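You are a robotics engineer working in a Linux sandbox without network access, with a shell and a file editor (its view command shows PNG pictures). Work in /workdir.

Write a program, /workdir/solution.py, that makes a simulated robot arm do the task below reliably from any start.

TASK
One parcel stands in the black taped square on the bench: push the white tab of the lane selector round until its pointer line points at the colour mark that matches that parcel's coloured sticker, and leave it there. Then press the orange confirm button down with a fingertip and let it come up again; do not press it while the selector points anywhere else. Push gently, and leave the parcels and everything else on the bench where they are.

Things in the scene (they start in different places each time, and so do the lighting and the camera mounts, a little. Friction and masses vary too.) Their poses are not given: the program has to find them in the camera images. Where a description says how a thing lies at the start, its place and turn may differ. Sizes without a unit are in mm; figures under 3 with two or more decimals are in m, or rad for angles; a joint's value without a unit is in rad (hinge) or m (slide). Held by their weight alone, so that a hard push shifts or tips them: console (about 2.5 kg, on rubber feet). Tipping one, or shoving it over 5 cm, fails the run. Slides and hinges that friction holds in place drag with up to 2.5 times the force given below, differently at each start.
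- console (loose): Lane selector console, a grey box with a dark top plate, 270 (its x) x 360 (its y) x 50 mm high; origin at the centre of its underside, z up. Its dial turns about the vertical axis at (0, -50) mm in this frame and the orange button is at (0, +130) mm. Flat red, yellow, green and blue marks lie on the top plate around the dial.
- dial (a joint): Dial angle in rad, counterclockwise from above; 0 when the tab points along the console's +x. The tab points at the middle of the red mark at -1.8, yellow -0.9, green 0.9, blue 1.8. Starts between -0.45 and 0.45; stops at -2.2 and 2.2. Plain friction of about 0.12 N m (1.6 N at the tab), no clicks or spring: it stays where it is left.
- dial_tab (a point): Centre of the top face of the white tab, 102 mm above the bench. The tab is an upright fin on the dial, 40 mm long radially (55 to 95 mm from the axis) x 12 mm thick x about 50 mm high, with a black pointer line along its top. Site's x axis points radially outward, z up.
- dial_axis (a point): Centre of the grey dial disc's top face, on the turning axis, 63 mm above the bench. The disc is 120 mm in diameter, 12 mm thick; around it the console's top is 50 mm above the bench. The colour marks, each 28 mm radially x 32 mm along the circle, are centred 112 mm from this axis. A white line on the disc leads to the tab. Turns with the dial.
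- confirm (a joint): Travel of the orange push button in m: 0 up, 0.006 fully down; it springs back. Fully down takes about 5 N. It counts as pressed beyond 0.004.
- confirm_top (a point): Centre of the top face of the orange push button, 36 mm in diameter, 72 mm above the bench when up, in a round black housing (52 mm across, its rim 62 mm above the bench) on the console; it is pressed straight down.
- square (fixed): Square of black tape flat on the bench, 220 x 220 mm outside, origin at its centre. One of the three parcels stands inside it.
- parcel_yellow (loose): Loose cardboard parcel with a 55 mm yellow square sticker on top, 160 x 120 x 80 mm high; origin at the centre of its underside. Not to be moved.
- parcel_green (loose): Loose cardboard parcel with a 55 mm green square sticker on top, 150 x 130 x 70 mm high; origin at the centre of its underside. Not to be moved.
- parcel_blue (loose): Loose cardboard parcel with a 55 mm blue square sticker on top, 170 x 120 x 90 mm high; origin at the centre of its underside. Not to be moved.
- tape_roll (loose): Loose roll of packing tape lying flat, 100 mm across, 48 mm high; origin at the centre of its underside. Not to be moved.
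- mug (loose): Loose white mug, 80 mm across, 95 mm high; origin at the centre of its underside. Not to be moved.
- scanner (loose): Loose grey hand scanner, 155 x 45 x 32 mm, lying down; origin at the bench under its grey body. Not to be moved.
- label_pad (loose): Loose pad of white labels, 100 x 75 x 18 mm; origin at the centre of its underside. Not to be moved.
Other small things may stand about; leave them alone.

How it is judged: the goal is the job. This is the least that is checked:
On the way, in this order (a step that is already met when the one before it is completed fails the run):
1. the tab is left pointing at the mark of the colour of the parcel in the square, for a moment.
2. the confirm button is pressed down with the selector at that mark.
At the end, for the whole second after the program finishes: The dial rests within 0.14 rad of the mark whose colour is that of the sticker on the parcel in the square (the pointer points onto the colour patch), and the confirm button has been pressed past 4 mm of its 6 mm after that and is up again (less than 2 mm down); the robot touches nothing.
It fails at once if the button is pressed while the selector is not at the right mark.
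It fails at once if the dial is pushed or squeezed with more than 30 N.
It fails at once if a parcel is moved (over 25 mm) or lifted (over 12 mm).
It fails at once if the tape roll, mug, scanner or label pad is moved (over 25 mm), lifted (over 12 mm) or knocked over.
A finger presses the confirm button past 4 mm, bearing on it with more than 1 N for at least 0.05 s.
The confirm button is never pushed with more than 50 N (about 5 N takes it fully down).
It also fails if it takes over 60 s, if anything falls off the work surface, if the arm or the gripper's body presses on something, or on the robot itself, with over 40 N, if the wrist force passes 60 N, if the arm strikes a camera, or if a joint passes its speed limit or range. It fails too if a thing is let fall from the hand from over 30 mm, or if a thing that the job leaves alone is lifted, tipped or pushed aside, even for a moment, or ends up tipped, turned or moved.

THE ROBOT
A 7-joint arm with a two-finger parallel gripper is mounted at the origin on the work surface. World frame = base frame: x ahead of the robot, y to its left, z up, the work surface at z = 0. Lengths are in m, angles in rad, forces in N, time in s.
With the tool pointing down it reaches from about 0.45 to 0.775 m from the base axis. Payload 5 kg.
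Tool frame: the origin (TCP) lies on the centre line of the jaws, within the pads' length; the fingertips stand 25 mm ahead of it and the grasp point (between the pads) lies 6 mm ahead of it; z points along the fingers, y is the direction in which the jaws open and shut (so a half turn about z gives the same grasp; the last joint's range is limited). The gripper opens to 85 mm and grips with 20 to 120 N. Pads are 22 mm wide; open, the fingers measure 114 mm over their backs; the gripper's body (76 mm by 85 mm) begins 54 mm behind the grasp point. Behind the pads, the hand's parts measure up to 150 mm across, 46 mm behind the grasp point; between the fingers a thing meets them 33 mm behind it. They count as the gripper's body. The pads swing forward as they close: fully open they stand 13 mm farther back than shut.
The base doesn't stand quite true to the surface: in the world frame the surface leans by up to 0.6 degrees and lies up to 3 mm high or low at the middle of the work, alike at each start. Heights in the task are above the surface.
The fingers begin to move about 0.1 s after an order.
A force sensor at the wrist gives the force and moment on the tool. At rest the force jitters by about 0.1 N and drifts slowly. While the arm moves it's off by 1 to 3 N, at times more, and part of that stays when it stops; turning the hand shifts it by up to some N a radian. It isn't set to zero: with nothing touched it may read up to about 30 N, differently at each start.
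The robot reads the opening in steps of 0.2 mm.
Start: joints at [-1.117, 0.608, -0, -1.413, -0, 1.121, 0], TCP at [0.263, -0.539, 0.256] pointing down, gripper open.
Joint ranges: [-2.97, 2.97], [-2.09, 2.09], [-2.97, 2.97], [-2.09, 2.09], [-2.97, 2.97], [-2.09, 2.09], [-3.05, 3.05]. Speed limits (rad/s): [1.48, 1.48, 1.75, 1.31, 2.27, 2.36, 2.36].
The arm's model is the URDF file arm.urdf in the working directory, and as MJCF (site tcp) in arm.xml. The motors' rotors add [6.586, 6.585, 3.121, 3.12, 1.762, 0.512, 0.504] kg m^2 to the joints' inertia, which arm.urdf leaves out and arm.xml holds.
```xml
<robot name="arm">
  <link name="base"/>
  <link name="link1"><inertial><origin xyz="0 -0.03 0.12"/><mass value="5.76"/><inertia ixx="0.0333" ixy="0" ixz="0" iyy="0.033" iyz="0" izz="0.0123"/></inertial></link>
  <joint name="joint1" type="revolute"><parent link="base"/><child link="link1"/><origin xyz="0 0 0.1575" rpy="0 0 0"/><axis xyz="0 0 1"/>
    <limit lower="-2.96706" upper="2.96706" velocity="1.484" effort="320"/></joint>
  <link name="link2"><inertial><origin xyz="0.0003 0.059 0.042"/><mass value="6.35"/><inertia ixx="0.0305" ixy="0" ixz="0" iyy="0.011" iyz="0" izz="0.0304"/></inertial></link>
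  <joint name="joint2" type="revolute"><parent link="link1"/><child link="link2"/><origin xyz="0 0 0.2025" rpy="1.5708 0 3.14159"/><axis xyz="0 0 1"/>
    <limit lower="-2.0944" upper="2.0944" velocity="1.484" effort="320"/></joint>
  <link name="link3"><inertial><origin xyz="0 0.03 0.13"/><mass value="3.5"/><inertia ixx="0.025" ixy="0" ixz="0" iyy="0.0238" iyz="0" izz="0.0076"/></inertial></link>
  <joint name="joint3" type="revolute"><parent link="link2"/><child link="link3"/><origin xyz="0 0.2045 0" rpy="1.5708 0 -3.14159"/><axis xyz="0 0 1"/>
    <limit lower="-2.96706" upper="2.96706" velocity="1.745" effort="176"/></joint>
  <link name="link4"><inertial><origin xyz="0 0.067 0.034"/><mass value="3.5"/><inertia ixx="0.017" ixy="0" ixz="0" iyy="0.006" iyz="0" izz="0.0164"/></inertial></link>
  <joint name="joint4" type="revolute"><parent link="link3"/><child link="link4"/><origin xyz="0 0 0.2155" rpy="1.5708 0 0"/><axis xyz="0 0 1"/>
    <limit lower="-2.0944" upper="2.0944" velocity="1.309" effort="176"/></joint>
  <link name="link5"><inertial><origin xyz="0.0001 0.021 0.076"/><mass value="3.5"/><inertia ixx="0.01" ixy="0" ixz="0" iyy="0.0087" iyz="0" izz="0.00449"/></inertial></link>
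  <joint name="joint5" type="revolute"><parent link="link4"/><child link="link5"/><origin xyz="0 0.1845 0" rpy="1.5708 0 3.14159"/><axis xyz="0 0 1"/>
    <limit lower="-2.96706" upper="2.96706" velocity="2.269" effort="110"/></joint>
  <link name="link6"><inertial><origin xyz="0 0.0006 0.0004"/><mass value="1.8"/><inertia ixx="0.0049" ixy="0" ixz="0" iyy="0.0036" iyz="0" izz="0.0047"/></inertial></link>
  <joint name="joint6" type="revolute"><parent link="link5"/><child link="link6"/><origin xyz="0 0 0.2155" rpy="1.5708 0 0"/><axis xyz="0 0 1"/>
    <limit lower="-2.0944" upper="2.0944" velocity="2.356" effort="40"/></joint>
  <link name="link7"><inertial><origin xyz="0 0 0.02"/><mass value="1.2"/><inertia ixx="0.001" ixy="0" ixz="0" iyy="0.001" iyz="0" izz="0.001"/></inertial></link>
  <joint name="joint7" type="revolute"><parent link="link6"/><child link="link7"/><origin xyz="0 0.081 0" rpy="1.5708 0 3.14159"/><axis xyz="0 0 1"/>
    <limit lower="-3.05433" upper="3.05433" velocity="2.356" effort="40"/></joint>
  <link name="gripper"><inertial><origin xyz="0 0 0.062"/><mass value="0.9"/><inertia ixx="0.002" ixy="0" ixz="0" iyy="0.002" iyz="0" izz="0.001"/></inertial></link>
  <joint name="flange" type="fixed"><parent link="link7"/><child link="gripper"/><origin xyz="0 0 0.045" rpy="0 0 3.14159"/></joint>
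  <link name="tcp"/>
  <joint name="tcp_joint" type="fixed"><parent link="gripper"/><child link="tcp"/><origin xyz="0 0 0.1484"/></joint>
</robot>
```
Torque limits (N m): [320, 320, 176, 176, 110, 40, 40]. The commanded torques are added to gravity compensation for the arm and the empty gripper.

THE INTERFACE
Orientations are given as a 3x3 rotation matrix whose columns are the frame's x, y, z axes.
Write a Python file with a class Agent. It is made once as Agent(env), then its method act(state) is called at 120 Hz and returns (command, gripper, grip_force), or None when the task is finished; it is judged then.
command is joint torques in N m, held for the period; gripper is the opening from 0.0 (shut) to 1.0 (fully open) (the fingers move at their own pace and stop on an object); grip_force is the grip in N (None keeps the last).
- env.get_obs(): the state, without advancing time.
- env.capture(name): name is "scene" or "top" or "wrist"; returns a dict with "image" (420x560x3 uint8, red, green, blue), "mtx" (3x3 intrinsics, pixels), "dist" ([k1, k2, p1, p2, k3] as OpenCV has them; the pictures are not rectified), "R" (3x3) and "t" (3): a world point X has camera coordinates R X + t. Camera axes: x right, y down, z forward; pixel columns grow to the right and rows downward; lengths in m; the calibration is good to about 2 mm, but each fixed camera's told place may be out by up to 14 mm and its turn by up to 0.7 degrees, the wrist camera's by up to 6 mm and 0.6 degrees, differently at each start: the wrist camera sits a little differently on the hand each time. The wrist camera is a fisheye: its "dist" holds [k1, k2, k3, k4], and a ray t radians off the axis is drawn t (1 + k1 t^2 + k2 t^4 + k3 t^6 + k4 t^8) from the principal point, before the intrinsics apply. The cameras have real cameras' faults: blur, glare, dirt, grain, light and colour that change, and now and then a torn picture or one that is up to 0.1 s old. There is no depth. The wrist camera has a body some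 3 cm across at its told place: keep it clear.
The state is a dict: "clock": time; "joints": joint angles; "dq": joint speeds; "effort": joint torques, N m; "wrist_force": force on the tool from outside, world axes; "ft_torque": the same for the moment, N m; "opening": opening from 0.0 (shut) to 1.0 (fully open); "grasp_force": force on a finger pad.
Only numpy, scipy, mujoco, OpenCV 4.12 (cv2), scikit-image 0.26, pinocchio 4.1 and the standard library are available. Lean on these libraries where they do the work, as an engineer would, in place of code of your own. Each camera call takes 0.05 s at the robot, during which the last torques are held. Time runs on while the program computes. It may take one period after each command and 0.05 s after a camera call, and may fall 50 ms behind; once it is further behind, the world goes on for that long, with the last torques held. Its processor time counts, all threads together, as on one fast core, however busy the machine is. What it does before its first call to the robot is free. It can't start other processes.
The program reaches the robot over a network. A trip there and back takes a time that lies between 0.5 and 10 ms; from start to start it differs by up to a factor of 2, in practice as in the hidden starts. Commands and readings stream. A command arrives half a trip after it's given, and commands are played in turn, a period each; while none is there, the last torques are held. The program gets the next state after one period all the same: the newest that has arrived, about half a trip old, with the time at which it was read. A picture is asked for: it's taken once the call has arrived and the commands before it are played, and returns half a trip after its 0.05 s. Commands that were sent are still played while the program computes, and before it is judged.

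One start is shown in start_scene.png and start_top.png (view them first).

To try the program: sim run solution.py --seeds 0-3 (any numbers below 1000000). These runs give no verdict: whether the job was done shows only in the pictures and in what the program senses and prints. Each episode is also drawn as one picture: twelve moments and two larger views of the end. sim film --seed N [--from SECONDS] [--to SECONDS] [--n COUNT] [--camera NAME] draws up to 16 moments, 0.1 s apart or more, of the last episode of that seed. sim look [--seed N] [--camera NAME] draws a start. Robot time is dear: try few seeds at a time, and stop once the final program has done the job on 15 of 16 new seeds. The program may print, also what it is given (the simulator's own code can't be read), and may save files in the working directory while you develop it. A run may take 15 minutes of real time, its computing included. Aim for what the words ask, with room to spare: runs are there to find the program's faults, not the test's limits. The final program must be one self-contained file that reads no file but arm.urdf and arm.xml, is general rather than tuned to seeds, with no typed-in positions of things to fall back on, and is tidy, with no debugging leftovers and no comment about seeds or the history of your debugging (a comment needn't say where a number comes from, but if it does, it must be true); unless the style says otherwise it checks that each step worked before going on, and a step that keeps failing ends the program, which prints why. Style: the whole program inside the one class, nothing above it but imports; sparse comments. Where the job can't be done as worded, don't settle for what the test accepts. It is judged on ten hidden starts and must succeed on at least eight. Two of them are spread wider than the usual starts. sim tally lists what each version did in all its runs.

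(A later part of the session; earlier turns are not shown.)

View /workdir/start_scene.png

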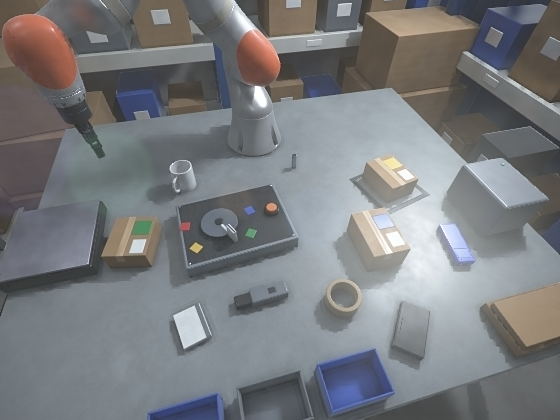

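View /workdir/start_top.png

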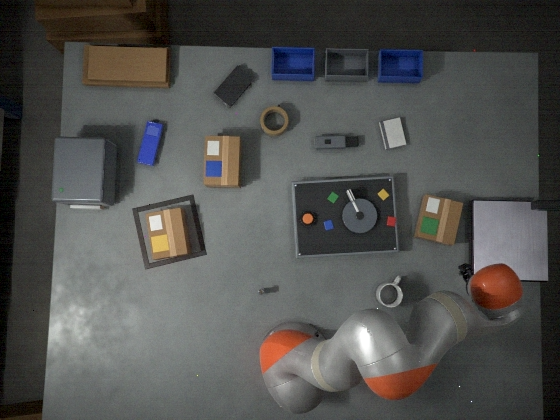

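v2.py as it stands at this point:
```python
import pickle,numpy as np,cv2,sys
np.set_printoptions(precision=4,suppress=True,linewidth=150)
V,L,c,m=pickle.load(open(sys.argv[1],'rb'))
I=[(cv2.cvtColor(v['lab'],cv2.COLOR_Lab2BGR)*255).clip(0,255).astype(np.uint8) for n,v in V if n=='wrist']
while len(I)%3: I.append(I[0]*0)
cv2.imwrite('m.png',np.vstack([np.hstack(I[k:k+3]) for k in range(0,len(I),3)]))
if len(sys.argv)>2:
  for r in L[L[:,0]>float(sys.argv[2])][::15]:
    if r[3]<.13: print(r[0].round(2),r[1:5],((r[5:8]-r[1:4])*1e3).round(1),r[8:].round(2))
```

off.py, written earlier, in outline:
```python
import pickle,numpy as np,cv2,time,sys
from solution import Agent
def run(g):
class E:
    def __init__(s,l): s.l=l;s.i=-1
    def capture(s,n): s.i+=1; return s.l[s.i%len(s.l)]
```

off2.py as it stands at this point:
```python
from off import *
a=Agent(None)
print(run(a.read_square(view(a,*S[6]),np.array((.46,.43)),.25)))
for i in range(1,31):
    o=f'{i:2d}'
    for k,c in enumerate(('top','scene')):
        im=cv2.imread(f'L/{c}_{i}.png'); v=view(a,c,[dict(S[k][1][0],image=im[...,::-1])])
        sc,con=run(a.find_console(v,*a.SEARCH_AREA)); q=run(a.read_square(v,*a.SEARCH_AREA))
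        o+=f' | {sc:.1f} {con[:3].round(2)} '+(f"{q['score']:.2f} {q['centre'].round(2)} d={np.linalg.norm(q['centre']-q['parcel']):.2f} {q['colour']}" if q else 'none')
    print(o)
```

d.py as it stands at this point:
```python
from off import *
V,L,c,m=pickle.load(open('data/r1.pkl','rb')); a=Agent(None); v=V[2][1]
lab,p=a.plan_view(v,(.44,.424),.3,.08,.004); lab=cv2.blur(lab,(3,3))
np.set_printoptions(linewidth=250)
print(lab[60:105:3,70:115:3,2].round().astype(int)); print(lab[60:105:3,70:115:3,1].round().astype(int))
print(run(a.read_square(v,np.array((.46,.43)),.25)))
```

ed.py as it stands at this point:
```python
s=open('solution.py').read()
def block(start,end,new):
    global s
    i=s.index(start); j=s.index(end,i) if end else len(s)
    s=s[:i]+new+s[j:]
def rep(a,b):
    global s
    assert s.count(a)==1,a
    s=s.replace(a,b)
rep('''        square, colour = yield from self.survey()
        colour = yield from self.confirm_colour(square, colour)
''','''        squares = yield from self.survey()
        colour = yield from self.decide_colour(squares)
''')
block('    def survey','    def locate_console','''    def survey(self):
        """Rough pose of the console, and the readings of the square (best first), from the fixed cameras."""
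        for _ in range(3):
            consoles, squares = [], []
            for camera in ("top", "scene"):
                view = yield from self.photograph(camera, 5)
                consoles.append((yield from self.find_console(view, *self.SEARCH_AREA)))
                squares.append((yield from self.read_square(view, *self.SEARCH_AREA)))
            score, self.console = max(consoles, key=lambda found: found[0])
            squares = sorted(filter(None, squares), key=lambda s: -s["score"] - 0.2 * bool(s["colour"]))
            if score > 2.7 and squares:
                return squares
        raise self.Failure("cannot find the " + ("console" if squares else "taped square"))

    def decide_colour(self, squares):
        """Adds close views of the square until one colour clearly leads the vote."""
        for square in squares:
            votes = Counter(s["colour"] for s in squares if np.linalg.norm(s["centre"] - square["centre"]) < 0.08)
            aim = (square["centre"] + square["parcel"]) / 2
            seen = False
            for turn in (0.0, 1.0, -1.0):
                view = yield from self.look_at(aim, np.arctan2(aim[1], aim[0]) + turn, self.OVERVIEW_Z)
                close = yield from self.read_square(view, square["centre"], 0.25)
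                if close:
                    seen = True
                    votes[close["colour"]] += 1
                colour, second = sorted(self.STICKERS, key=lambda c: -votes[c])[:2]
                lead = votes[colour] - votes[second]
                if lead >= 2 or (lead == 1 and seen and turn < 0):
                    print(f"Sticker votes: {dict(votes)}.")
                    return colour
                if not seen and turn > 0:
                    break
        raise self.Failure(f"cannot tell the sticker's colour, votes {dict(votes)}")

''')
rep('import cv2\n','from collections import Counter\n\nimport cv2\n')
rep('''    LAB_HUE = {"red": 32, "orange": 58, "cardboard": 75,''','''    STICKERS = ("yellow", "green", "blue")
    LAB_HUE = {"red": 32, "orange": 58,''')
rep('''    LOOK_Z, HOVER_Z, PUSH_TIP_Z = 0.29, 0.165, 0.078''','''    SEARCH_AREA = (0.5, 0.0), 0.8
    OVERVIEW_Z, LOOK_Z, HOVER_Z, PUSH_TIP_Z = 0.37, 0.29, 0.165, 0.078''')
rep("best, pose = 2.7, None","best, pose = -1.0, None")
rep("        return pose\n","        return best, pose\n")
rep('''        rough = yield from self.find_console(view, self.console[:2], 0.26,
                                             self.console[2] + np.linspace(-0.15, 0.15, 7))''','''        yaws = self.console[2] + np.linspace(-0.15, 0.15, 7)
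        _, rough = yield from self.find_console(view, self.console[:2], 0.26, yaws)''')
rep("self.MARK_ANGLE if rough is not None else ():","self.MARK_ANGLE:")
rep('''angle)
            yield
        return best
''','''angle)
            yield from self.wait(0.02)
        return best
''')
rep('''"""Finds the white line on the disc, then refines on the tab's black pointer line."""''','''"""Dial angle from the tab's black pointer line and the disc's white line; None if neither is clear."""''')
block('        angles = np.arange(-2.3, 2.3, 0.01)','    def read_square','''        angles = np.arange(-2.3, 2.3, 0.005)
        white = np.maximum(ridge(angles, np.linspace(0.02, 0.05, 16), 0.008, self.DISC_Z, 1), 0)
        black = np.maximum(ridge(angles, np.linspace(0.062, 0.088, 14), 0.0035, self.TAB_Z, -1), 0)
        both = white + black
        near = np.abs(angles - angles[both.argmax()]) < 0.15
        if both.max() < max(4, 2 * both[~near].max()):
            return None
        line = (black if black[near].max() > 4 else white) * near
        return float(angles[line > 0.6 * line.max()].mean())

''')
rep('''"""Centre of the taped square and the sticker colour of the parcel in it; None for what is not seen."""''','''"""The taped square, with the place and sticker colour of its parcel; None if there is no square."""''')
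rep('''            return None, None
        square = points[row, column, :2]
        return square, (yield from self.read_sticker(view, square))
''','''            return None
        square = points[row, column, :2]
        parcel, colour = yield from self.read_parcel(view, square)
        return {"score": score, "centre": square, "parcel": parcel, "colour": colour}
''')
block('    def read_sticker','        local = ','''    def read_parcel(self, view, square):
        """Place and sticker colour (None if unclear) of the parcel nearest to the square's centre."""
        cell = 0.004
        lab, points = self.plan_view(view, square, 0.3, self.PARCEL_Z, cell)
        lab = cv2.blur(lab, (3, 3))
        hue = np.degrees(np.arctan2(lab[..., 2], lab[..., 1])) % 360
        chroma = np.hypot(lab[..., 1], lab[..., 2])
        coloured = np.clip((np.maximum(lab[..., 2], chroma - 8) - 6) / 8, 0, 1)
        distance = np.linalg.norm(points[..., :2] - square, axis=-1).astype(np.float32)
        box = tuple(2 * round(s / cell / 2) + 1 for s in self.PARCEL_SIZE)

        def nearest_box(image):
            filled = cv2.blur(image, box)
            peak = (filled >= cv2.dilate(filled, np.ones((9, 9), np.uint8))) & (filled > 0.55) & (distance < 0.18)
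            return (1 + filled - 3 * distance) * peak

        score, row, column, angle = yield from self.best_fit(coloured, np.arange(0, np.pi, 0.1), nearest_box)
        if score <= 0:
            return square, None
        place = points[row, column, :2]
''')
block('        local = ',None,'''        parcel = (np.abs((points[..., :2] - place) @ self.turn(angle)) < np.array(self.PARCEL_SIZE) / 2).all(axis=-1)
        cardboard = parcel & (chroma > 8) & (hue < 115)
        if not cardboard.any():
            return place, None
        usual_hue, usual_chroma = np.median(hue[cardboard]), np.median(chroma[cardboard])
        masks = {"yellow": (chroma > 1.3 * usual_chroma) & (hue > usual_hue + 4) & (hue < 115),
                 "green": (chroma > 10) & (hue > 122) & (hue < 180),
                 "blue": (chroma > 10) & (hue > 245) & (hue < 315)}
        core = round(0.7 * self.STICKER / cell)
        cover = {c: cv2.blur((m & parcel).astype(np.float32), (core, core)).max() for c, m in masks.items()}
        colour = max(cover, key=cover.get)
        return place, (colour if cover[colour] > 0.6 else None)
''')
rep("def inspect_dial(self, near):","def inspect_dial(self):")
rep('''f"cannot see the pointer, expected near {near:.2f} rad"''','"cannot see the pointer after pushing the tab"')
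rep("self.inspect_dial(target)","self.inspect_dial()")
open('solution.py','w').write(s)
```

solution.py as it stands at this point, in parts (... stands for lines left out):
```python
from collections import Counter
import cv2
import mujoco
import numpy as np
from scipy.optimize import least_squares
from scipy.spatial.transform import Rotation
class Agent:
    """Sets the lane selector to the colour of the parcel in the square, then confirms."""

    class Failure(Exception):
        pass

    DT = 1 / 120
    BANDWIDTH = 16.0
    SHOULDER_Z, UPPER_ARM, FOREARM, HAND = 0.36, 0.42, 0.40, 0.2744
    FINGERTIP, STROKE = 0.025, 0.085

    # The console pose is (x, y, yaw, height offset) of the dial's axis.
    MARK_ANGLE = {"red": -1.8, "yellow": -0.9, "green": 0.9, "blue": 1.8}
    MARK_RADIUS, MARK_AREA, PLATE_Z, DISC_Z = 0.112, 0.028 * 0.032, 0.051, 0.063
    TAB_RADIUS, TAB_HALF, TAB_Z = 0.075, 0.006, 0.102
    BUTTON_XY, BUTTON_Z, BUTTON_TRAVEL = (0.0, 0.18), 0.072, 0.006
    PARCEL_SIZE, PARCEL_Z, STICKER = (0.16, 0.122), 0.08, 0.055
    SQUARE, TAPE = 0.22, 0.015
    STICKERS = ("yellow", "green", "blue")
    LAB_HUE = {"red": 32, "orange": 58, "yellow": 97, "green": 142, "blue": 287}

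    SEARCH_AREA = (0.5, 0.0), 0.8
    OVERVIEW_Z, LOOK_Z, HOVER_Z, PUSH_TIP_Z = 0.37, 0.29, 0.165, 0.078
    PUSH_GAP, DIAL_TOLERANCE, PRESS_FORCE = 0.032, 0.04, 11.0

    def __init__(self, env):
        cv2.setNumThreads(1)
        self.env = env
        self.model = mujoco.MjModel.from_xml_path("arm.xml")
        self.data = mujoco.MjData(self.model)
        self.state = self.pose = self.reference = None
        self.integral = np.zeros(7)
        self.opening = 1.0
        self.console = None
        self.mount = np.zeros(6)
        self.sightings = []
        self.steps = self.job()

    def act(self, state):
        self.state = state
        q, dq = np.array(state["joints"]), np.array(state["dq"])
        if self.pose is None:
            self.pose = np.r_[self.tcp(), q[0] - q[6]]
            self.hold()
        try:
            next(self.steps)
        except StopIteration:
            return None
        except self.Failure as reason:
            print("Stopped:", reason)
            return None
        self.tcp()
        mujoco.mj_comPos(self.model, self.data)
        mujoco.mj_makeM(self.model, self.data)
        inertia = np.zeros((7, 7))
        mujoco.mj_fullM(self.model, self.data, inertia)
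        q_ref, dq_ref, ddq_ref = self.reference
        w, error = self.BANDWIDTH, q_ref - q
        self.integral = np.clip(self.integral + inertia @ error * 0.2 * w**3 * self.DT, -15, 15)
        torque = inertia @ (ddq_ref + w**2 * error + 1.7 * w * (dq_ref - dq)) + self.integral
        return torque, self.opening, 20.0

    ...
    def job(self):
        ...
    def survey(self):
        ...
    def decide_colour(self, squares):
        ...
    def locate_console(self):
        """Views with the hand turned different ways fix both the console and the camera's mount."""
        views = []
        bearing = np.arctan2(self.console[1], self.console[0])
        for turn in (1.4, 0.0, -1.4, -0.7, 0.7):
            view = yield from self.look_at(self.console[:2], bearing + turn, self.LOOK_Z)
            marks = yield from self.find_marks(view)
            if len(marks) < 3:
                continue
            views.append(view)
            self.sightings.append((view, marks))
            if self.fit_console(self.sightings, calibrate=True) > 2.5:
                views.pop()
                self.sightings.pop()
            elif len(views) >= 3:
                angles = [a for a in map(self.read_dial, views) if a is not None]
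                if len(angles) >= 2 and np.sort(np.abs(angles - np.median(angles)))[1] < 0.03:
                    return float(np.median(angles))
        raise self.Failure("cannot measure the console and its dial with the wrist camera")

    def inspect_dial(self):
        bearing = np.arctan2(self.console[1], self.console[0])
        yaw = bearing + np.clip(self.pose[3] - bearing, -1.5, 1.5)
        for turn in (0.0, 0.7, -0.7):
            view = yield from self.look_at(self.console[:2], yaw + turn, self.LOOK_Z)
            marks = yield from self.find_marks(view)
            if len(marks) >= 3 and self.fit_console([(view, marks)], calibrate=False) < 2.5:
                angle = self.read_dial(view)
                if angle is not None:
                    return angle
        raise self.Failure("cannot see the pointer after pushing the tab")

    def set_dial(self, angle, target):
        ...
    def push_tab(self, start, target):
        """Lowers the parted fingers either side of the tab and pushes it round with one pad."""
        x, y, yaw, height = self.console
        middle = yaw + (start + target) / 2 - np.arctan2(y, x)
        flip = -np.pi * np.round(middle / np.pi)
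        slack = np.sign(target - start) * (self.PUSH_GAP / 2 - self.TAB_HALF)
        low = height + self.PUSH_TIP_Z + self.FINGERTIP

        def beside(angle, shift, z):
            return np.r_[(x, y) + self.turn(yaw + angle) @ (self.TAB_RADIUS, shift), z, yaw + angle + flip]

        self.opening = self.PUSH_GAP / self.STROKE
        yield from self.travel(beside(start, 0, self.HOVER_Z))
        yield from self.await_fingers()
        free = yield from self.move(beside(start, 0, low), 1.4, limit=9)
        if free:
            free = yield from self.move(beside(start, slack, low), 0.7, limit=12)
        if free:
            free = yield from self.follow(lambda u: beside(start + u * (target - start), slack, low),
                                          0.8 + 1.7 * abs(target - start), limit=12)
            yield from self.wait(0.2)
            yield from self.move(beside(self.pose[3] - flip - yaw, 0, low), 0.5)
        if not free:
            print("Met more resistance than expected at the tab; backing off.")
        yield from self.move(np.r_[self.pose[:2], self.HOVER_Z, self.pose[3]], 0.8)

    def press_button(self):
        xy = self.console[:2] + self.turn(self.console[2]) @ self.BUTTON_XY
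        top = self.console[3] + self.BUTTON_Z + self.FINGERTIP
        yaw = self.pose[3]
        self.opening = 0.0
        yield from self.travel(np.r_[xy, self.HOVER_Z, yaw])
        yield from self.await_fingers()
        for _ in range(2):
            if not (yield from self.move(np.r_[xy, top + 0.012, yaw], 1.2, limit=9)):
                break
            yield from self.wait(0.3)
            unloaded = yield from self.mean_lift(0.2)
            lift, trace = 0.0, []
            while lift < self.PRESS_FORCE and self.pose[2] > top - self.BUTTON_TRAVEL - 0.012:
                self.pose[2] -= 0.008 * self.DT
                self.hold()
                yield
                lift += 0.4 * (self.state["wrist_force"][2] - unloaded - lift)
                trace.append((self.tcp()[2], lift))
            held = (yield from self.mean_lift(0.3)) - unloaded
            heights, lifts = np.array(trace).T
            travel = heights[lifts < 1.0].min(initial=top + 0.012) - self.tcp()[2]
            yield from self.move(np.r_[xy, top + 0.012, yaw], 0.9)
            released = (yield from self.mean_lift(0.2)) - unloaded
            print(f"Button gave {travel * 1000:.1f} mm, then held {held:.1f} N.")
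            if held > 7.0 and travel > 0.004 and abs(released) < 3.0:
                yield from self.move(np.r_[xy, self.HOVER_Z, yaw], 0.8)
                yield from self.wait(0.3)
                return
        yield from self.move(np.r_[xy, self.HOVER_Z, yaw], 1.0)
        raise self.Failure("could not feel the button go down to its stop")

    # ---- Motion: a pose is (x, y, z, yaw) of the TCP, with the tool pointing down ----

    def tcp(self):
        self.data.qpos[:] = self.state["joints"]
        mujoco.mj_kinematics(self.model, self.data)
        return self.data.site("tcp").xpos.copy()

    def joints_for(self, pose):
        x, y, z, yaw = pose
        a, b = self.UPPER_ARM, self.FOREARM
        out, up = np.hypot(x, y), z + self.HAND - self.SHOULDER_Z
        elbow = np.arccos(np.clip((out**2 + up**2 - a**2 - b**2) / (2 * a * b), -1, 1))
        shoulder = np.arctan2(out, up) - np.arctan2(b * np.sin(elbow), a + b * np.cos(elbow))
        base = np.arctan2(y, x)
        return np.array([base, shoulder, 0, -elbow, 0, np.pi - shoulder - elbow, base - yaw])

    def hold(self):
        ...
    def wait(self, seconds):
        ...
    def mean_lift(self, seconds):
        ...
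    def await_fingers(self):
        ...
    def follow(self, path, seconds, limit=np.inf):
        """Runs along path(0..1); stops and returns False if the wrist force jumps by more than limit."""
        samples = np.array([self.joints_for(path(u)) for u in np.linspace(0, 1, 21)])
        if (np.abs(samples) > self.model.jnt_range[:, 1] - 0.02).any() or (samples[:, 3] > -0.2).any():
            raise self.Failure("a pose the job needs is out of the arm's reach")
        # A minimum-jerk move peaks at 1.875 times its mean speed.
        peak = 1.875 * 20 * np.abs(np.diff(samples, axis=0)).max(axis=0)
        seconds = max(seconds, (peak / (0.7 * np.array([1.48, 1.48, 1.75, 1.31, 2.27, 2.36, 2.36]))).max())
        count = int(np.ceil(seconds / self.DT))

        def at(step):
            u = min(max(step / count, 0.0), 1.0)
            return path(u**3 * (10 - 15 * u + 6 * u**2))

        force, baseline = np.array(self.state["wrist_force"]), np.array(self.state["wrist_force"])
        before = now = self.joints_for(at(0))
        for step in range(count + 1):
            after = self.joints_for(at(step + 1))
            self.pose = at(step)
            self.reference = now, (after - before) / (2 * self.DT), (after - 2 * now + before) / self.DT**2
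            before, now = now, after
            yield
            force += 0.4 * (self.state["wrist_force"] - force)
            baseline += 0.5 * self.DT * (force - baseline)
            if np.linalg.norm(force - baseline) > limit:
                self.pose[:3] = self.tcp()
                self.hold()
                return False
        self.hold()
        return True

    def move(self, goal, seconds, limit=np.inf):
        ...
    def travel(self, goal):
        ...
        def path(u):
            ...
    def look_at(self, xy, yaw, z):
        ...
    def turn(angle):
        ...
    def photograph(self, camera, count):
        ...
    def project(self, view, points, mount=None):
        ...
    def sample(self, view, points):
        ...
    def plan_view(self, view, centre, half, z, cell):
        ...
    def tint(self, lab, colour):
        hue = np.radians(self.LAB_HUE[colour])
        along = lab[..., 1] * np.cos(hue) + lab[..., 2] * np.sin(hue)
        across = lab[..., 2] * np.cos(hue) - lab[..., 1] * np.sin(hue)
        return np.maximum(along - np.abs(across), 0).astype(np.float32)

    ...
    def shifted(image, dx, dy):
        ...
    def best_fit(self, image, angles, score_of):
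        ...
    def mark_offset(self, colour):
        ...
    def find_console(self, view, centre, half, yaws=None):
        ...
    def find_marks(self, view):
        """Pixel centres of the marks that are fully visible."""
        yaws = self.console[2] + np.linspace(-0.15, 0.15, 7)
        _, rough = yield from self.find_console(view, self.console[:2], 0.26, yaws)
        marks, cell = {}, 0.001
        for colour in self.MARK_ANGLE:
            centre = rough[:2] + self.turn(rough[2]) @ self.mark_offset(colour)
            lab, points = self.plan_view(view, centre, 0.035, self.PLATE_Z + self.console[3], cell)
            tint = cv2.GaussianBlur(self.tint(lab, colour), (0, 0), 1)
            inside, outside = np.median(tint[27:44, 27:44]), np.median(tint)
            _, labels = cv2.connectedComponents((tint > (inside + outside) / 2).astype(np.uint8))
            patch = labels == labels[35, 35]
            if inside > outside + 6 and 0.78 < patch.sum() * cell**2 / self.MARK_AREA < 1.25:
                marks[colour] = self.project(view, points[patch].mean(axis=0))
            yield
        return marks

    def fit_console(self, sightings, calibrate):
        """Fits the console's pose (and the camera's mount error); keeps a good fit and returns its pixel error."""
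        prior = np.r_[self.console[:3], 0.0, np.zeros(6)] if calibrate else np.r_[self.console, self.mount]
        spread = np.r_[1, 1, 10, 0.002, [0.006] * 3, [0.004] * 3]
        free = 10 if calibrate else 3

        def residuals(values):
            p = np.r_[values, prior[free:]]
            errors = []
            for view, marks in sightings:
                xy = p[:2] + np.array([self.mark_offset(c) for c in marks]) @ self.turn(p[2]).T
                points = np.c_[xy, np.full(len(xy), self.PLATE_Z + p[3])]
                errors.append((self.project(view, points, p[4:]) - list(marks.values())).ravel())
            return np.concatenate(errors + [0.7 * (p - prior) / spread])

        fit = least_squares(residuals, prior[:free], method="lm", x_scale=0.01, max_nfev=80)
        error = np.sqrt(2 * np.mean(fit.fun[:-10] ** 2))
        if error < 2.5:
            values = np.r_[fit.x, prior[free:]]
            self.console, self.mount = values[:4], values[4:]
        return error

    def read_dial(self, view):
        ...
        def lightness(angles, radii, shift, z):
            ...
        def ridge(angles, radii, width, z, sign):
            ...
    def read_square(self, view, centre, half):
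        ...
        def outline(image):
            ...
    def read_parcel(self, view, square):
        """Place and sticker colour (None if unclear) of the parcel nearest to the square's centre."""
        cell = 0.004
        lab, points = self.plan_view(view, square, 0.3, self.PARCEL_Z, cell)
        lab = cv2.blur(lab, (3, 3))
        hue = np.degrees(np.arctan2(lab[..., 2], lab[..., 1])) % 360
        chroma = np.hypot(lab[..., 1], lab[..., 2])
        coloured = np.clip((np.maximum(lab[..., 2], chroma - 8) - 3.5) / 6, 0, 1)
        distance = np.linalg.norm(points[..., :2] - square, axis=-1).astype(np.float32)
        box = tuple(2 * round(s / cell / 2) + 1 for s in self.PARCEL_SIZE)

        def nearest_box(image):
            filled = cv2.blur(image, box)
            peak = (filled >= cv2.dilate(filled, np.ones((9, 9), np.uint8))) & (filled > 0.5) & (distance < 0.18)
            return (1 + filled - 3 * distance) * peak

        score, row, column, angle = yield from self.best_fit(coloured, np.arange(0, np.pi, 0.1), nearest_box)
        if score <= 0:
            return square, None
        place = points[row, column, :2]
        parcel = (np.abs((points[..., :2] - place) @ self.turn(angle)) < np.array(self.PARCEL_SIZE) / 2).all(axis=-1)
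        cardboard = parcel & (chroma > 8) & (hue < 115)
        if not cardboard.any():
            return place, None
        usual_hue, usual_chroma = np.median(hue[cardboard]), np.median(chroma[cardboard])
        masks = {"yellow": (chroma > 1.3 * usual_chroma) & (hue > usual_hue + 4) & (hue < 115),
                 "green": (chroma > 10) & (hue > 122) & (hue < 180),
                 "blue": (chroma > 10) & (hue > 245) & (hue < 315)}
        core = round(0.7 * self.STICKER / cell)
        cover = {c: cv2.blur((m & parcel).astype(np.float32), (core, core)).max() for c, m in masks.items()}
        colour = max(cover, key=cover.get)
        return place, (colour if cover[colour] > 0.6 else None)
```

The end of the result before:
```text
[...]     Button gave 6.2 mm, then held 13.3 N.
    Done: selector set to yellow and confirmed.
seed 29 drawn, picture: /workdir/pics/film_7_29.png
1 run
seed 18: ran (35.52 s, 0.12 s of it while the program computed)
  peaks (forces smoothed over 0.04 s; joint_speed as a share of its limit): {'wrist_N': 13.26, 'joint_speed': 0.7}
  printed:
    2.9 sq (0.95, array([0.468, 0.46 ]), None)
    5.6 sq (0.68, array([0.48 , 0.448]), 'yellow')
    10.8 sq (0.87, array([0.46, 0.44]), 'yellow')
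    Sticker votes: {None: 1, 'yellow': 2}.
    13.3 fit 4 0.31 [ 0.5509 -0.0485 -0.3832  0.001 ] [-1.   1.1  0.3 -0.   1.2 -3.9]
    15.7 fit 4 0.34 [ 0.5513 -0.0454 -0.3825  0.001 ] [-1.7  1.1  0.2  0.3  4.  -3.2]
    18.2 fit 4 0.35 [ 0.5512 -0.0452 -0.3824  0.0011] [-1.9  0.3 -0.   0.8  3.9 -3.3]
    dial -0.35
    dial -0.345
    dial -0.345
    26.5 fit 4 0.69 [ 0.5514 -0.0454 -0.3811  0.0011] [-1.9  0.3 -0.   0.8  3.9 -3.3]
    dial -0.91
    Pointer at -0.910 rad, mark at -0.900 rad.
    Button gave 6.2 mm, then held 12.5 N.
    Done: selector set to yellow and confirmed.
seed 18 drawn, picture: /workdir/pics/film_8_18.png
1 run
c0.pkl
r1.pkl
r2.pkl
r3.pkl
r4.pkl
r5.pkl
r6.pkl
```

```bash
cd /workdir; python v2.py data/r3.pkl
```

View /workdir/m.png

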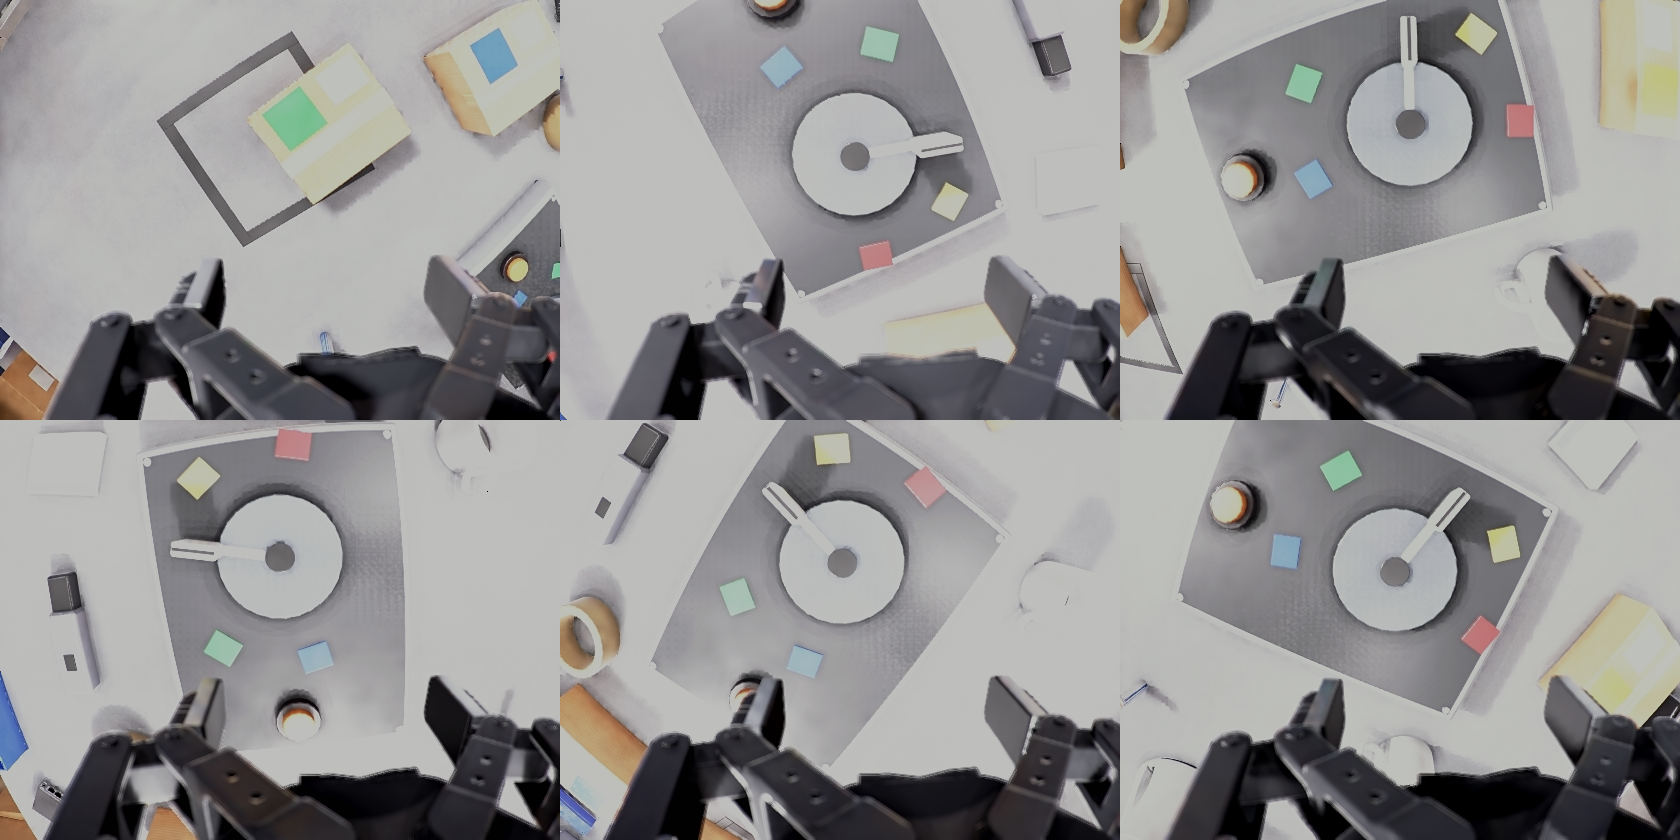

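```bash
cd /workdir; cat > ed3.py <<'E'
exec(open('ed.py').read().split("rep('''        square, colour")[0])
rep("along - np.abs(across), 0","along - 0.5 * np.abs(across), 0")
rep('"red": 32, "orange": 58, "yellow": 97, "green": 142, "blue": 287','"red": 28, "orange": 60, "yellow": 100, "green": 148, "blue": 275')
rep("(hue > 245) & (hue < 315)","(hue > 220) & (hue < 315)")
rep("(hue > 122) & (hue < 180)","(hue > 125) & (hue < 190)")
block("            tint = cv2.GaussianBlur(self.tint(lab, colour)","                marks[colour] =",'''            lab = cv2.GaussianBlur(lab - np.median(lab, axis=(0, 1)), (0, 0), 1)
            own = np.median(lab[27:44, 27:44], axis=(0, 1))
            _, labels = cv2.connectedComponents((lab[..., 1:] @ own[1:] > own[1:] @ own[1:] / 2).astype(np.uint8))
            patch = labels == labels[35, 35]
            if self.tint(own, colour) > 4 and 0.78 < patch.sum() * cell**2 / self.MARK_AREA < 1.25:
''')
open('solution.py','w').write(s)
E
python ed3.py; cat > off3.py <<'E'
from off import *
import glob
for f in sys.argv[1:] or sorted(glob.glob('data/r*.pkl')):
    V,L,c,m=pickle.load(open(f,'rb')); a=Agent(None); a.console=c+[.015,-.015,.05,0]; print(f)
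    W=[]
    for n,v in V:
        if n!='wrist': continue
        cam=-v['R'].T@v['t']
        if cam[2]>.45: continue
        mk=run(a.find_marks(v)); e=None
        if len(mk)>=3: a.sightings.append((v,mk)); e=a.fit_console(a.sightings,True); W.append(v)
        print('  ',len(mk),e and round(e,2),end='')
    print('\n  ',a.console,[a.read_dial(v) and round(a.read_dial(v),3) for v in W])
E
python off3.py;python off2.py | sed 's/\[[^]]*\]//g' | awk '{printf "%s  ", $0; if (NR%2==0) print ""}'
```

```text
data/r1.pkl
   4 0.49   4 0.39   4 0.37   4 0.45
   [ 0.5508 -0.1278 -0.3622  0.0001] [0.08, 0.085, 0.085, 1.8]
data/r2.pkl
   4 0.29   4 0.25   4 0.29   4 0.36
   [ 0.4389 -0.1588 -0.5785 -0.0003] [0.36, 0.365, 0.362, 1.802]
data/r3.pkl
   2 None   4 0.27   2 None   2 None   4 0.26
   [ 0.5391 -0.1547  0.0341 -0.0003] [-0.258, -0.255]
data/r4.pkl
   4 0.28   4 0.27   4 0.27   4 0.42
   [ 0.5577 -0.0252 -0.3959 -0.0001] [0.017, 0.02, 0.025, 0.9]
data/r5.pkl
   4 0.26   4 0.32   4 0.31   4 0.42
   [ 0.4453 -0.16   -0.3722  0.0007] [-0.075, -0.075, -0.07, -0.89]
data/r6.pkl
   4 0.29   4 0.31   4 0.32   4 0.45
   [ 0.5512 -0.0453 -0.3822  0.0011] [-0.348, -0.345, -0.345, -0.908]
{'score': 0.6885126829147339, 'centre': array(), 'parcel': array(), 'colour': 'blue'}   1 | 5.0  0.95  d=0.02 yellow | 5.0  0.66  d=0.04 yellow  
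 2 | 5.0  0.78  d=0.07 blue | 5.0  0.59  d=0.06 blue   3 | 5.0  0.95  d=0.01 yellow | 5.0  0.79  d=0.02 yellow  
 4 | 5.0  0.84  d=0.07 green | 4.9  0.69  d=0.10 green   5 | 5.0  0.96  d=0.02 yellow | 5.0  0.75  d=0.01 yellow  
 6 | 5.0  0.83  d=0.05 blue | 5.0  0.49  d=0.15 None   7 | 5.0  0.96  d=0.00 yellow | 4.8  0.60  d=0.03 yellow  
 8 | 5.0  0.96  d=0.01 yellow | 5.0  0.54  d=0.04 yellow   9 | 5.0  0.88  d=0.02 blue | 5.0  0.68  d=0.03 blue  
10 | 5.0  0.95  d=0.01 yellow | 5.0  0.66  d=0.01 yellow  11 | 2.8  0.40  d=0.18 green | 5.0  0.72  d=0.06 None  
12 | 5.0  0.96  d=0.01 yellow | 5.0  0.57  d=0.03 yellow  13 | 5.0  0.76  d=0.09 blue | 5.0  0.55  d=0.00 None  
14 | 5.0  0.93  d=0.01 yellow | 5.0  0.60  d=0.02 yellow  15 | 5.0  0.94  d=0.01 yellow | 5.0  0.65  d=0.02 yellow  
16 | 5.0  0.96  d=0.01 yellow | 5.0  0.67  d=0.03 yellow  17 | 5.0  0.88  d=0.03 green | 4.9  0.58  d=0.06 green  
18 | 4.9  0.96  d=0.02 None | 5.0  0.71  d=0.05 yellow  19 | 5.0  0.85  d=0.05 green | 5.0  0.61  d=0.09 green  
20 | 5.0  0.82  d=0.08 blue | 5.0  0.70  d=0.06 blue  21 | 5.0  0.86  d=0.07 blue | 4.7  0.47  d=0.06 blue  
22 | 5.0  0.83  d=0.04 green | 5.0  0.49  d=0.16 None  23 | 5.0  0.84  d=0.05 blue | 5.0  0.55  d=0.07 yellow  
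24 | 5.0  0.83  d=0.08 green | 5.0  0.66  d=0.10 green  25 | 5.0  0.83  d=0.03 blue | 4.9  0.66  d=0.03 blue  
26 | 5.0  0.79  d=0.07 green | 5.0  0.63  d=0.09 green  27 | 5.0  0.81  d=0.09 blue | 5.0  0.54  d=0.09 None  
28 | 5.0  0.84  d=0.12 green | 5.0  0.59  d=0.14 green  29 | 5.0  0.96  d=0.01 yellow | 4.2  0.50  d=0.03 yellow  
30 | 5.0  0.85  d=0.13 blue | 5.0  0.63  d=0.13 blue
```

```bash
cd /workdir; cat > d.py <<'E'
from off import *
V,L,c,m=pickle.load(open('data/r3.pkl','rb')); a=Agent(None); a.console=c
rows=[]
for n,v in V[3:]:
    sc,r=run(a.find_console(v,c[:2],.26,c[2]+np.linspace(-.15,.15,7))); print(sc,r); row=[]
    for k in a.MARK_ANGLE:
        lab,p=a.plan_view(v,r[:2]+a.turn(r[2])@a.mark_offset(k),.035,.051,.001)
        im=cv2.cvtColor(lab,cv2.COLOR_Lab2BGR)
        lab=cv2.GaussianBlur(lab-np.median(lab,axis=(0,1)),(0,0),1); own=np.median(lab[27:44,27:44],axis=(0,1))
        mk=lab[...,1:]@own[1:]>own[1:]@own[1:]/2; print('  ',k,own,mk.sum()); row+= [im,np.dstack([mk]*3)]
    rows.append(np.hstack(row))
cv2.imwrite('m.png',cv2.resize((np.vstack(rows)*255).astype(np.uint8),None,fx=2,fy=2))
E
python d.py
```

View /workdir/m.png

```text
2.7326290607452393 [ 0.5352 -0.15    0.082   0.    ]
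   red [-0.2425 23.0801  9.4638] 907
   yellow [21.2314 -4.0117  8.9601] 1177
   green [ 15.7615 -15.4549   6.825 ] 1032
   blue [ 8.4486 -8.5508 -6.0696] 967
3.9447431564331055 [ 0.5452 -0.155   0.032   0.    ]
   red [-0.1036 25.9814 12.0264] 921
   yellow [28.5845 -6.0218 14.7539] 1101
   green [ 21.2214 -23.7646  11.3271] 987
   blue [ 10.3372  -7.7872 -11.4029] 1008
3.455179214477539 [ 0.5452 -0.165   0.032   0.    ]
   red [ 5.5694 21.0249  8.0205] 924
   yellow [24.6817 -4.8556 11.3913] 1130
   green [ 16.926  -17.5615   7.9265] 996
   blue [ 6.4954 -6.6604 -6.7753] 953
2.4046247005462646 [ 0.5502 -0.155  -0.018   0.    ]
   red [ 1.0934 13.697   5.8819] 925
   yellow [21.3417 -3.8596  8.3048] 1164
   green [ 12.3433 -11.6455   4.7579] 1039
   blue [ 5.0997 -6.7872 -5.1255] 982
4.000172138214111 [ 0.5452 -0.15    0.032   0.    ]
   red [ 0.0277 27.8715 13.2184] 884
   yellow [28.5176 -6.1189 15.2843] 1097
   green [ 21.2424 -24.3839  11.7637] 979
   blue [ 10.7531  -8.0128 -12.0399] 1008
```

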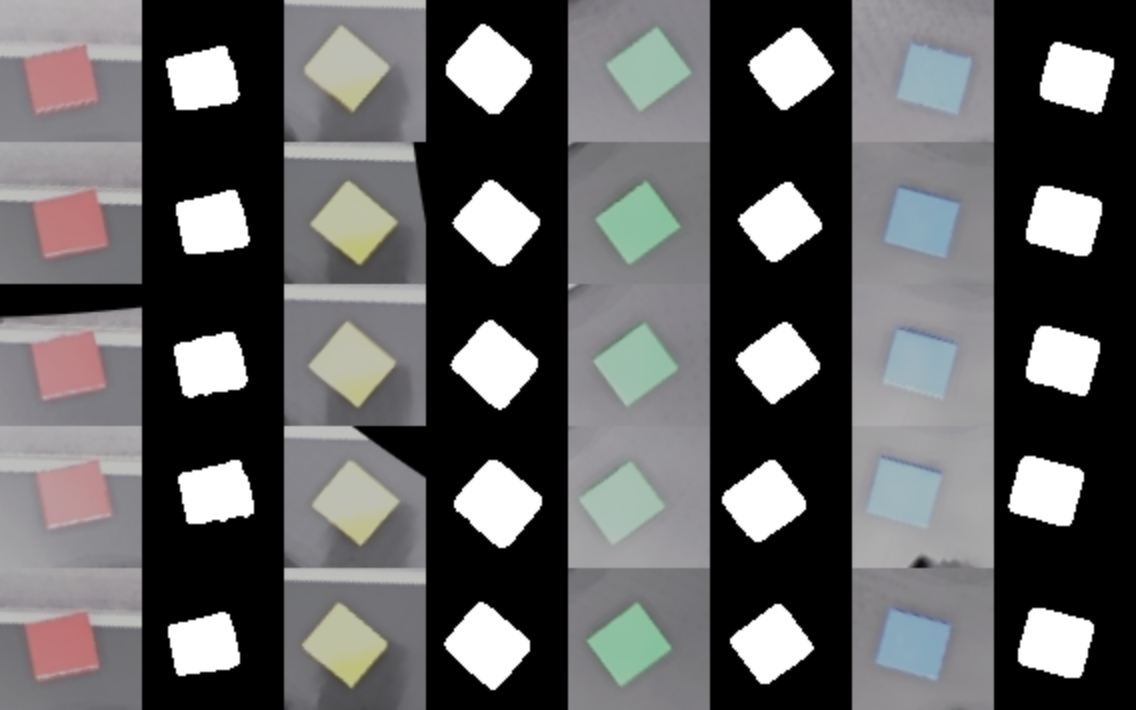

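```bash
cd /workdir; cat > ed4.py <<'E'
exec(open('ed.py').read().split("rep('''        square, colour")[0])
rep('''            if self.tint(own, colour) > 4 and 0.78 < patch.sum() * cell**2 / self.MARK_AREA < 1.25:
''','''            hue = np.radians(self.LAB_HUE[colour])
            if own[1:] @ (np.cos(hue), np.sin(hue)) > 2.5 and 0.78 < patch.sum() * cell**2 / self.MARK_AREA < 1.5:
''')
rep("(hue > 220) & (hue < 315)","(hue > 205) & (hue < 315)")
rep('"blue": 275','"blue": 265')
rep("if len(marks) >= 3 and self.fit_console([","if len(marks) >= 2 and self.fit_console([")
block("        views = []\n","    def inspect_dial",'''        sightings = []
        bearing = np.arctan2(self.console[1], self.console[0])
        for turn, needed in ((1.4, 3), (0.0, 3), (-1.4, 3), (-0.7, 3), (0.7, 2)):
            view = yield from self.look_at(self.console[:2], bearing + turn, self.LOOK_Z)
            marks = yield from self.find_marks(view)
            if len(marks) >= 3 and self.fit_console(sightings + [(view, marks)], calibrate=True) < self.FIT_PIXELS:
                sightings.append((view, marks))
            if len(sightings) >= needed:
                angles = [a for a in (self.read_dial(v) for v, _ in sightings) if a is not None]
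                if len(angles) >= 2 and np.sort(np.abs(angles - np.median(angles)))[1] < 0.03:
                    return float(np.median(angles))
        raise self.Failure("cannot measure the console and its dial with the wrist camera")

''')
rep("calibrate=False) < 2.5","calibrate=False) < self.FIT_PIXELS")
rep("if error < 2.5:","if error < self.FIT_PIXELS:")
rep("        self.sightings = []\n","")
rep("PUSH_GAP, DIAL_TOLERANCE, PRESS_FORCE = 0.032, 0.04, 11.0","PUSH_GAP, DIAL_TOLERANCE, PRESS_FORCE, FIT_PIXELS = 0.032, 0.04, 11.0, 2.0")
rep('''    BANDWIDTH = 16.0
''','''    BANDWIDTH = 16.0
    SPEED_LIMITS = np.array([1.48, 1.48, 1.75, 1.31, 2.27, 2.36, 2.36])
''')
rep("(0.7 * np.array([1.48, 1.48, 1.75, 1.31, 2.27, 2.36, 2.36]))","(0.7 * self.SPEED_LIMITS)")
rep('''    # The console pose is (x, y, yaw, height offset) of the dial's axis.
''','')
rep("        self.console = None\n","        self.console = None  # x, y of the dial's axis, yaw, height offset\n")
rep("        self.mount = np.zeros(6)\n","        self.mount = np.zeros(6)  # turn and shift of the wrist camera from its told pose\n")
open('solution.py','w').write(s)
E
python ed4.py; sed -i 's/a=Agent(None); a.console/a=Agent(None); a.sightings=[]; a.console/' off3.py; python off3.py; python off2.py | sed 's/\[[^]]*\]//g' | awk '{printf "%s  ", $0; if (NR%2==0) print ""}'; cat solution.py wrap.txt > dev.py; for s in 24 23 6; do sim run dev.py --seeds $s; done
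```

```text
data/r1.pkl
   4 0.49   4 0.39   4 0.37   4 0.45
   [ 0.5508 -0.1278 -0.3622  0.0001] [0.08, 0.085, 0.085, 1.8]
data/r2.pkl
   4 0.29   4 0.25   4 0.29   4 0.36
   [ 0.4389 -0.1588 -0.5785 -0.0003] [0.36, 0.365, 0.362, 1.802]
data/r3.pkl
   4 0.19   4 0.23   4 0.38   4 0.36   4 0.36
   [ 0.5387 -0.155   0.0318 -0.0003] [-0.255, -0.255, -0.255, -0.258, -0.253]
data/r4.pkl
   4 0.28   4 0.27   4 0.27   4 0.42
   [ 0.5577 -0.0252 -0.3959 -0.0001] [0.017, 0.02, 0.025, 0.9]
data/r5.pkl
   4 0.26   4 0.32   4 0.31   4 0.42
   [ 0.4453 -0.16   -0.3722  0.0007] [-0.075, -0.075, -0.07, -0.89]
data/r6.pkl
   4 0.29   4 0.31   4 0.32   4 0.45
   [ 0.5512 -0.0453 -0.3822  0.0011] [-0.348, -0.345, -0.345, -0.908]
{'score': 0.6885126829147339, 'centre': array(), 'parcel': array(), 'colour': 'blue'}   1 | 5.0  0.95  d=0.02 yellow | 5.0  0.66  d=0.04 yellow  
 2 | 5.0  0.78  d=0.07 blue | 5.0  0.59  d=0.06 blue   3 | 5.0  0.95  d=0.01 yellow | 5.0  0.79  d=0.02 yellow  
 4 | 5.0  0.84  d=0.07 green | 4.9  0.69  d=0.10 green   5 | 5.0  0.96  d=0.02 yellow | 5.0  0.75  d=0.01 yellow  
 6 | 5.0  0.83  d=0.05 blue | 4.9  0.49  d=0.15 None   7 | 5.0  0.96  d=0.00 yellow | 4.7  0.60  d=0.03 yellow  
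 8 | 5.0  0.96  d=0.01 yellow | 5.0  0.54  d=0.04 yellow   9 | 5.0  0.88  d=0.02 blue | 5.0  0.68  d=0.03 blue  
10 | 5.0  0.95  d=0.01 yellow | 5.0  0.66  d=0.01 yellow  11 | 2.8  0.40  d=0.18 green | 5.0  0.72  d=0.06 None  
12 | 5.0  0.96  d=0.01 yellow | 5.0  0.57  d=0.03 yellow  13 | 5.0  0.76  d=0.09 blue | 5.0  0.55  d=0.00 None  
14 | 5.0  0.93  d=0.01 yellow | 5.0  0.60  d=0.02 yellow  15 | 5.0  0.94  d=0.01 yellow | 5.0  0.65  d=0.02 yellow  
16 | 5.0  0.96  d=0.01 yellow | 4.9  0.67  d=0.03 yellow  17 | 5.0  0.88  d=0.03 green | 4.9  0.58  d=0.06 green  
18 | 4.9  0.96  d=0.02 None | 4.9  0.71  d=0.05 yellow  19 | 5.0  0.85  d=0.05 green | 5.0  0.61  d=0.09 green  
20 | 5.0  0.82  d=0.08 blue | 5.0  0.70  d=0.06 blue  21 | 5.0  0.86  d=0.07 blue | 4.6  0.47  d=0.06 blue  
22 | 5.0  0.83  d=0.04 green | 5.0  0.49  d=0.16 None  23 | 5.0  0.84  d=0.05 blue | 5.0  0.55  d=0.07 yellow  
24 | 5.0  0.83  d=0.08 green | 5.0  0.66  d=0.10 green  25 | 5.0  0.83  d=0.03 blue | 4.9  0.66  d=0.03 blue  
26 | 5.0  0.79  d=0.07 green | 5.0  0.63  d=0.09 green  27 | 5.0  0.81  d=0.09 blue | 5.0  0.54  d=0.09 None  
28 | 5.0  0.84  d=0.12 green | 5.0  0.59  d=0.14 green  29 | 5.0  0.96  d=0.01 yellow | 4.1  0.50  d=0.03 yellow  
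30 | 5.0  0.85  d=0.13 blue | 5.0  0.63  d=0.13 blue  seed 24: ran (37.53 s, 0.2 s of it while the program computed)
  peaks (forces smoothed over 0.04 s; joint_speed as a share of its limit): {'wrist_N': 14.22, 'joint_speed': 0.7}
  printed:
    2.9 sq (0.83, array([0.352, 0.436]), 'green')
    5.6 sq (0.73, array([0.38 , 0.404]), 'green')
    10.9 sq (0.82, array([0.372, 0.42 ]), 'green')
    Sticker votes: {'green': 3}.
    13.7 fit 4 0.17 [ 5.356e-01 -1.481e-01  3.220e-02 -4.000e-04] [ 0.8 -0.3 -0.1 -0.  -0.4  1.4]
    16.1 fit 4 0.26 [ 5.390e-01 -1.547e-01  3.410e-02 -3.000e-04] [ 3.9 -3.5 -0.5 -4.5 -3.6  0. ]
    18.6 fit 4 0.39 [ 5.389e-01 -1.550e-01  3.330e-02 -3.000e-04] [ 4.8 -4.5 -1.5 -4.2 -3.5  0.2]
    dial -0.255
    dial -0.253
    dial -0.255
    28.6 fit 4 0.69 [ 5.387e-01 -1.549e-01  3.170e-02 -3.000e-04] [ 4.8 -4.5 -1.5 -4.2 -3.5  0.2]
    dial 0.902
    Pointer at 0.902 rad, mark at 0.900 rad.
    Button gave 6.2 mm, then held 13.5 N.
    Done: selector set to green and confirmed.
seed 24 drawn, picture: /workdir/pics/film_9_24.png
1 run
seed 23: ran (37.88 s, 0.09 s of it while the program computed)
  peaks (forces smoothed over 0.04 s; joint_speed as a share of its limit): {'wrist_N': 13.95, 'joint_speed': 0.7}
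  printed:
    2.9 sq (0.84, array([0.436, 0.412]), 'blue')
    5.6 sq (0.67, array([0.432, 0.428]), 'blue')
    10.7 sq (0.8, array([0.428, 0.412]), 'blue')
    Sticker votes: {'blue': 3}.
    13.2 fit 4 0.4 [ 0.5398 -0.0975 -0.5264  0.001 ] [-0.7  1.5  0.5 -0.   1.2 -3.9]
    15.7 fit 4 0.45 [ 0.5401 -0.0948 -0.5267  0.001 ] [-1.4  2.3  0.7  0.4  3.4 -3.2]
    18.2 fit 4 0.43 [ 0.5401 -0.0948 -0.527   0.0011] [-1.1  1.7  0.5  0.6  3.5 -3.3]
    dial -0.0
    dial 0.002
    dial -0.005
    28.8 fit 4 0.77 [ 0.5404 -0.0944 -0.5276  0.0011] [-1.1  1.7  0.5  0.6  3.5 -3.3]
    dial 1.797
    Pointer at 1.797 rad, mark at 1.800 rad.
    Button gave 6.0 mm, then held 12.4 N.
    Done: selector set to blue and confirmed.
seed 23 drawn, picture: /workdir/pics/film_10_23.png
1 run
seed 6: ran (38.73 s, 0.29 s of it while the program computed)
  peaks (forces smoothed over 0.04 s; joint_speed as a share of its limit): {'wrist_N': 13.88, 'joint_speed': 0.7}
  printed:
    2.9 sq (0.81, array([0.496, 0.376]), 'blue')
    5.8 sq (0.48, array([ 0.48 , -0.512]), 'yellow')
    10.9 sq (0.85, array([0.5  , 0.388]), 'blue')
    Sticker votes: {'blue': 2}.
    13.4 fit 4 0.27 [ 0.565  -0.1203 -0.0642  0.0011] [-0.1  1.   0.3 -0.   1.2 -4.1]
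    15.9 fit 4 0.25 [ 0.565  -0.1188 -0.0641  0.0011] [-0.5  0.8  0.2  0.6  2.4 -3.8]
    18.4 fit 4 0.3 [ 0.5648 -0.119  -0.0639  0.0011] [-0.4 -0.4  0.1  1.1  2.3 -3.9]
    dial -0.2
    dial -0.203
    dial -0.208
    29.7 fit 4 0.58 [ 0.5649 -0.1185 -0.0655  0.0011] [-0.4 -0.4  0.1  1.1  2.3 -3.9]
    dial 1.802
    Pointer at 1.802 rad, mark at 1.800 rad.
    Button gave 6.2 mm, then held 12.6 N.
    Done: selector set to blue and confirmed.
seed 6 drawn, picture: /workdir/pics/film_11_6.png
1 run
```

```bash
cd /workdir; cat > ed5.py <<'E'
exec(open('ed.py').read().split("rep('''        square, colour")[0])
rep("FOREARM, HAND = 0.36, 0.42, 0.40, 0.2744","FOREARM, HAND, NEAREST_WRIST = 0.36, 0.42, 0.40, 0.2994, 0.43")
rep("OVERVIEW_Z, LOOK_Z, HOVER_Z, PUSH_TIP_Z = 0.37, 0.29, 0.165, 0.078","OVERVIEW_Z, LOOK_Z, HOVER_Z, PUSH_Z = 0.345, 0.265, 0.14, 0.078")
rep("height + self.PUSH_TIP_Z + self.FINGERTIP","height + self.PUSH_Z")
rep("self.BUTTON_Z + self.FINGERTIP","self.BUTTON_Z")
rep("(x, y, z, yaw) of the TCP, with the tool pointing down","(x, y, z, yaw) of the fingertips, with the tool pointing down")
rep('''        return self.data.site("tcp").xpos.copy()''','''        site = self.data.site("tcp")
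        return site.xpos + self.FINGERTIP * site.xmat[2::3]''')
s=s.replace("self.tcp()","self.tip()").replace("def tcp(","def tip(")
rep('''        elbow = np''','''        # Close to the base the hand leans in, to keep the elbow within its range.
        lacking = np.sqrt(max(self.NEAREST_WRIST**2 - up**2, 0)) - out
        lean = 0.005 * np.logaddexp(0, lacking / 0.005) / self.HAND
        out, up = out + self.HAND * np.sin(lean), up - self.HAND * (1 - np.cos(lean))
        elbow = np''')
rep("np.pi - shoulder - elbow, base","np.pi - shoulder - elbow + lean, base")
open('solution.py','w').write(s)
E
python ed5.py; python -c "
from solution import *
a=Agent(None)
for p in [(.33,0,.07,1),(.37,.1,.078,2),(.42,0,.14,0),(.45,0,.07,0),(.77,0,.07,0),(.4,0,.265,0),(.72,0,.345,0)]:
    q=a.joints_for(p); a.state={'joints':q}; print(p,a.tip().round(4),q.round(2),a.data.site('tcp').xmat[2::3].round(2))"
cat solution.py wrap.txt > dev.py; cat >> dev.py <<'E'
    NEAREST_WRIST=0.52
    first=True
    def push_tab(s,a,b):
        if s.first: b+=0.12
        s.first=False
        yield from Base.push_tab(s,a,b)
E
sim run dev.py --seeds 9
```

```text
(0.33, 0, 0.07, 1) [0.33 0.   0.07] [ 0.    0.61  0.   -2.04  0.    0.83 -1.  ] [-0.33  0.   -0.94]
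(0.37, 0.1, 0.078, 2) [0.37  0.1   0.078] [ 0.26  0.56  0.   -2.04  0.    0.7  -1.74] [-0.15 -0.04 -0.99]
(0.42, 0, 0.14, 0) [0.42 0.   0.14] [ 0.    0.41  0.   -2.03  0.    0.72  0.  ] [-0.02  0.   -1.  ]
(0.45, 0, 0.07, 0) [0.45 0.   0.07] [ 0.    0.6   0.   -1.98  0.    0.56  0.  ] [-0.  0. -1.]
(0.77, 0, 0.07, 0) [ 0.77 -0.    0.07] [ 0.    1.22  0.   -0.7   0.    1.22  0.  ] [-0. -0. -1.]
(0.4, 0, 0.265, 0) [0.4   0.    0.265] [ 0.    0.14  0.   -1.98  0.    1.01  0.  ] [-0.  0. -1.]
(0.72, 0, 0.345, 0) [ 0.72  -0.     0.345] [ 0.    0.87  0.   -0.67  0.    1.6   0.  ] [-0. -0. -1.]
seed 9: stopped at 0.00 s: the program stopped with an error, or used up its computing time (0.0 s)
  peaks (forces smoothed over 0.04 s; joint_speed as a share of its limit): {'wrist_N': 0.0, 'joint_speed': 0.0}
  printed:
    Traceback (most recent call last):
      File "/workdir/dev.py", line 549, in act
        s.log.append(np.r_[st['clock'], s.pose, s.tcp(), st['wrist_force'], st['opening']])
                                                ^^^^^
    AttributeError: 'Agent' object has no attribute 'tcp'. Did you mean: 'tip'?
1 run
```

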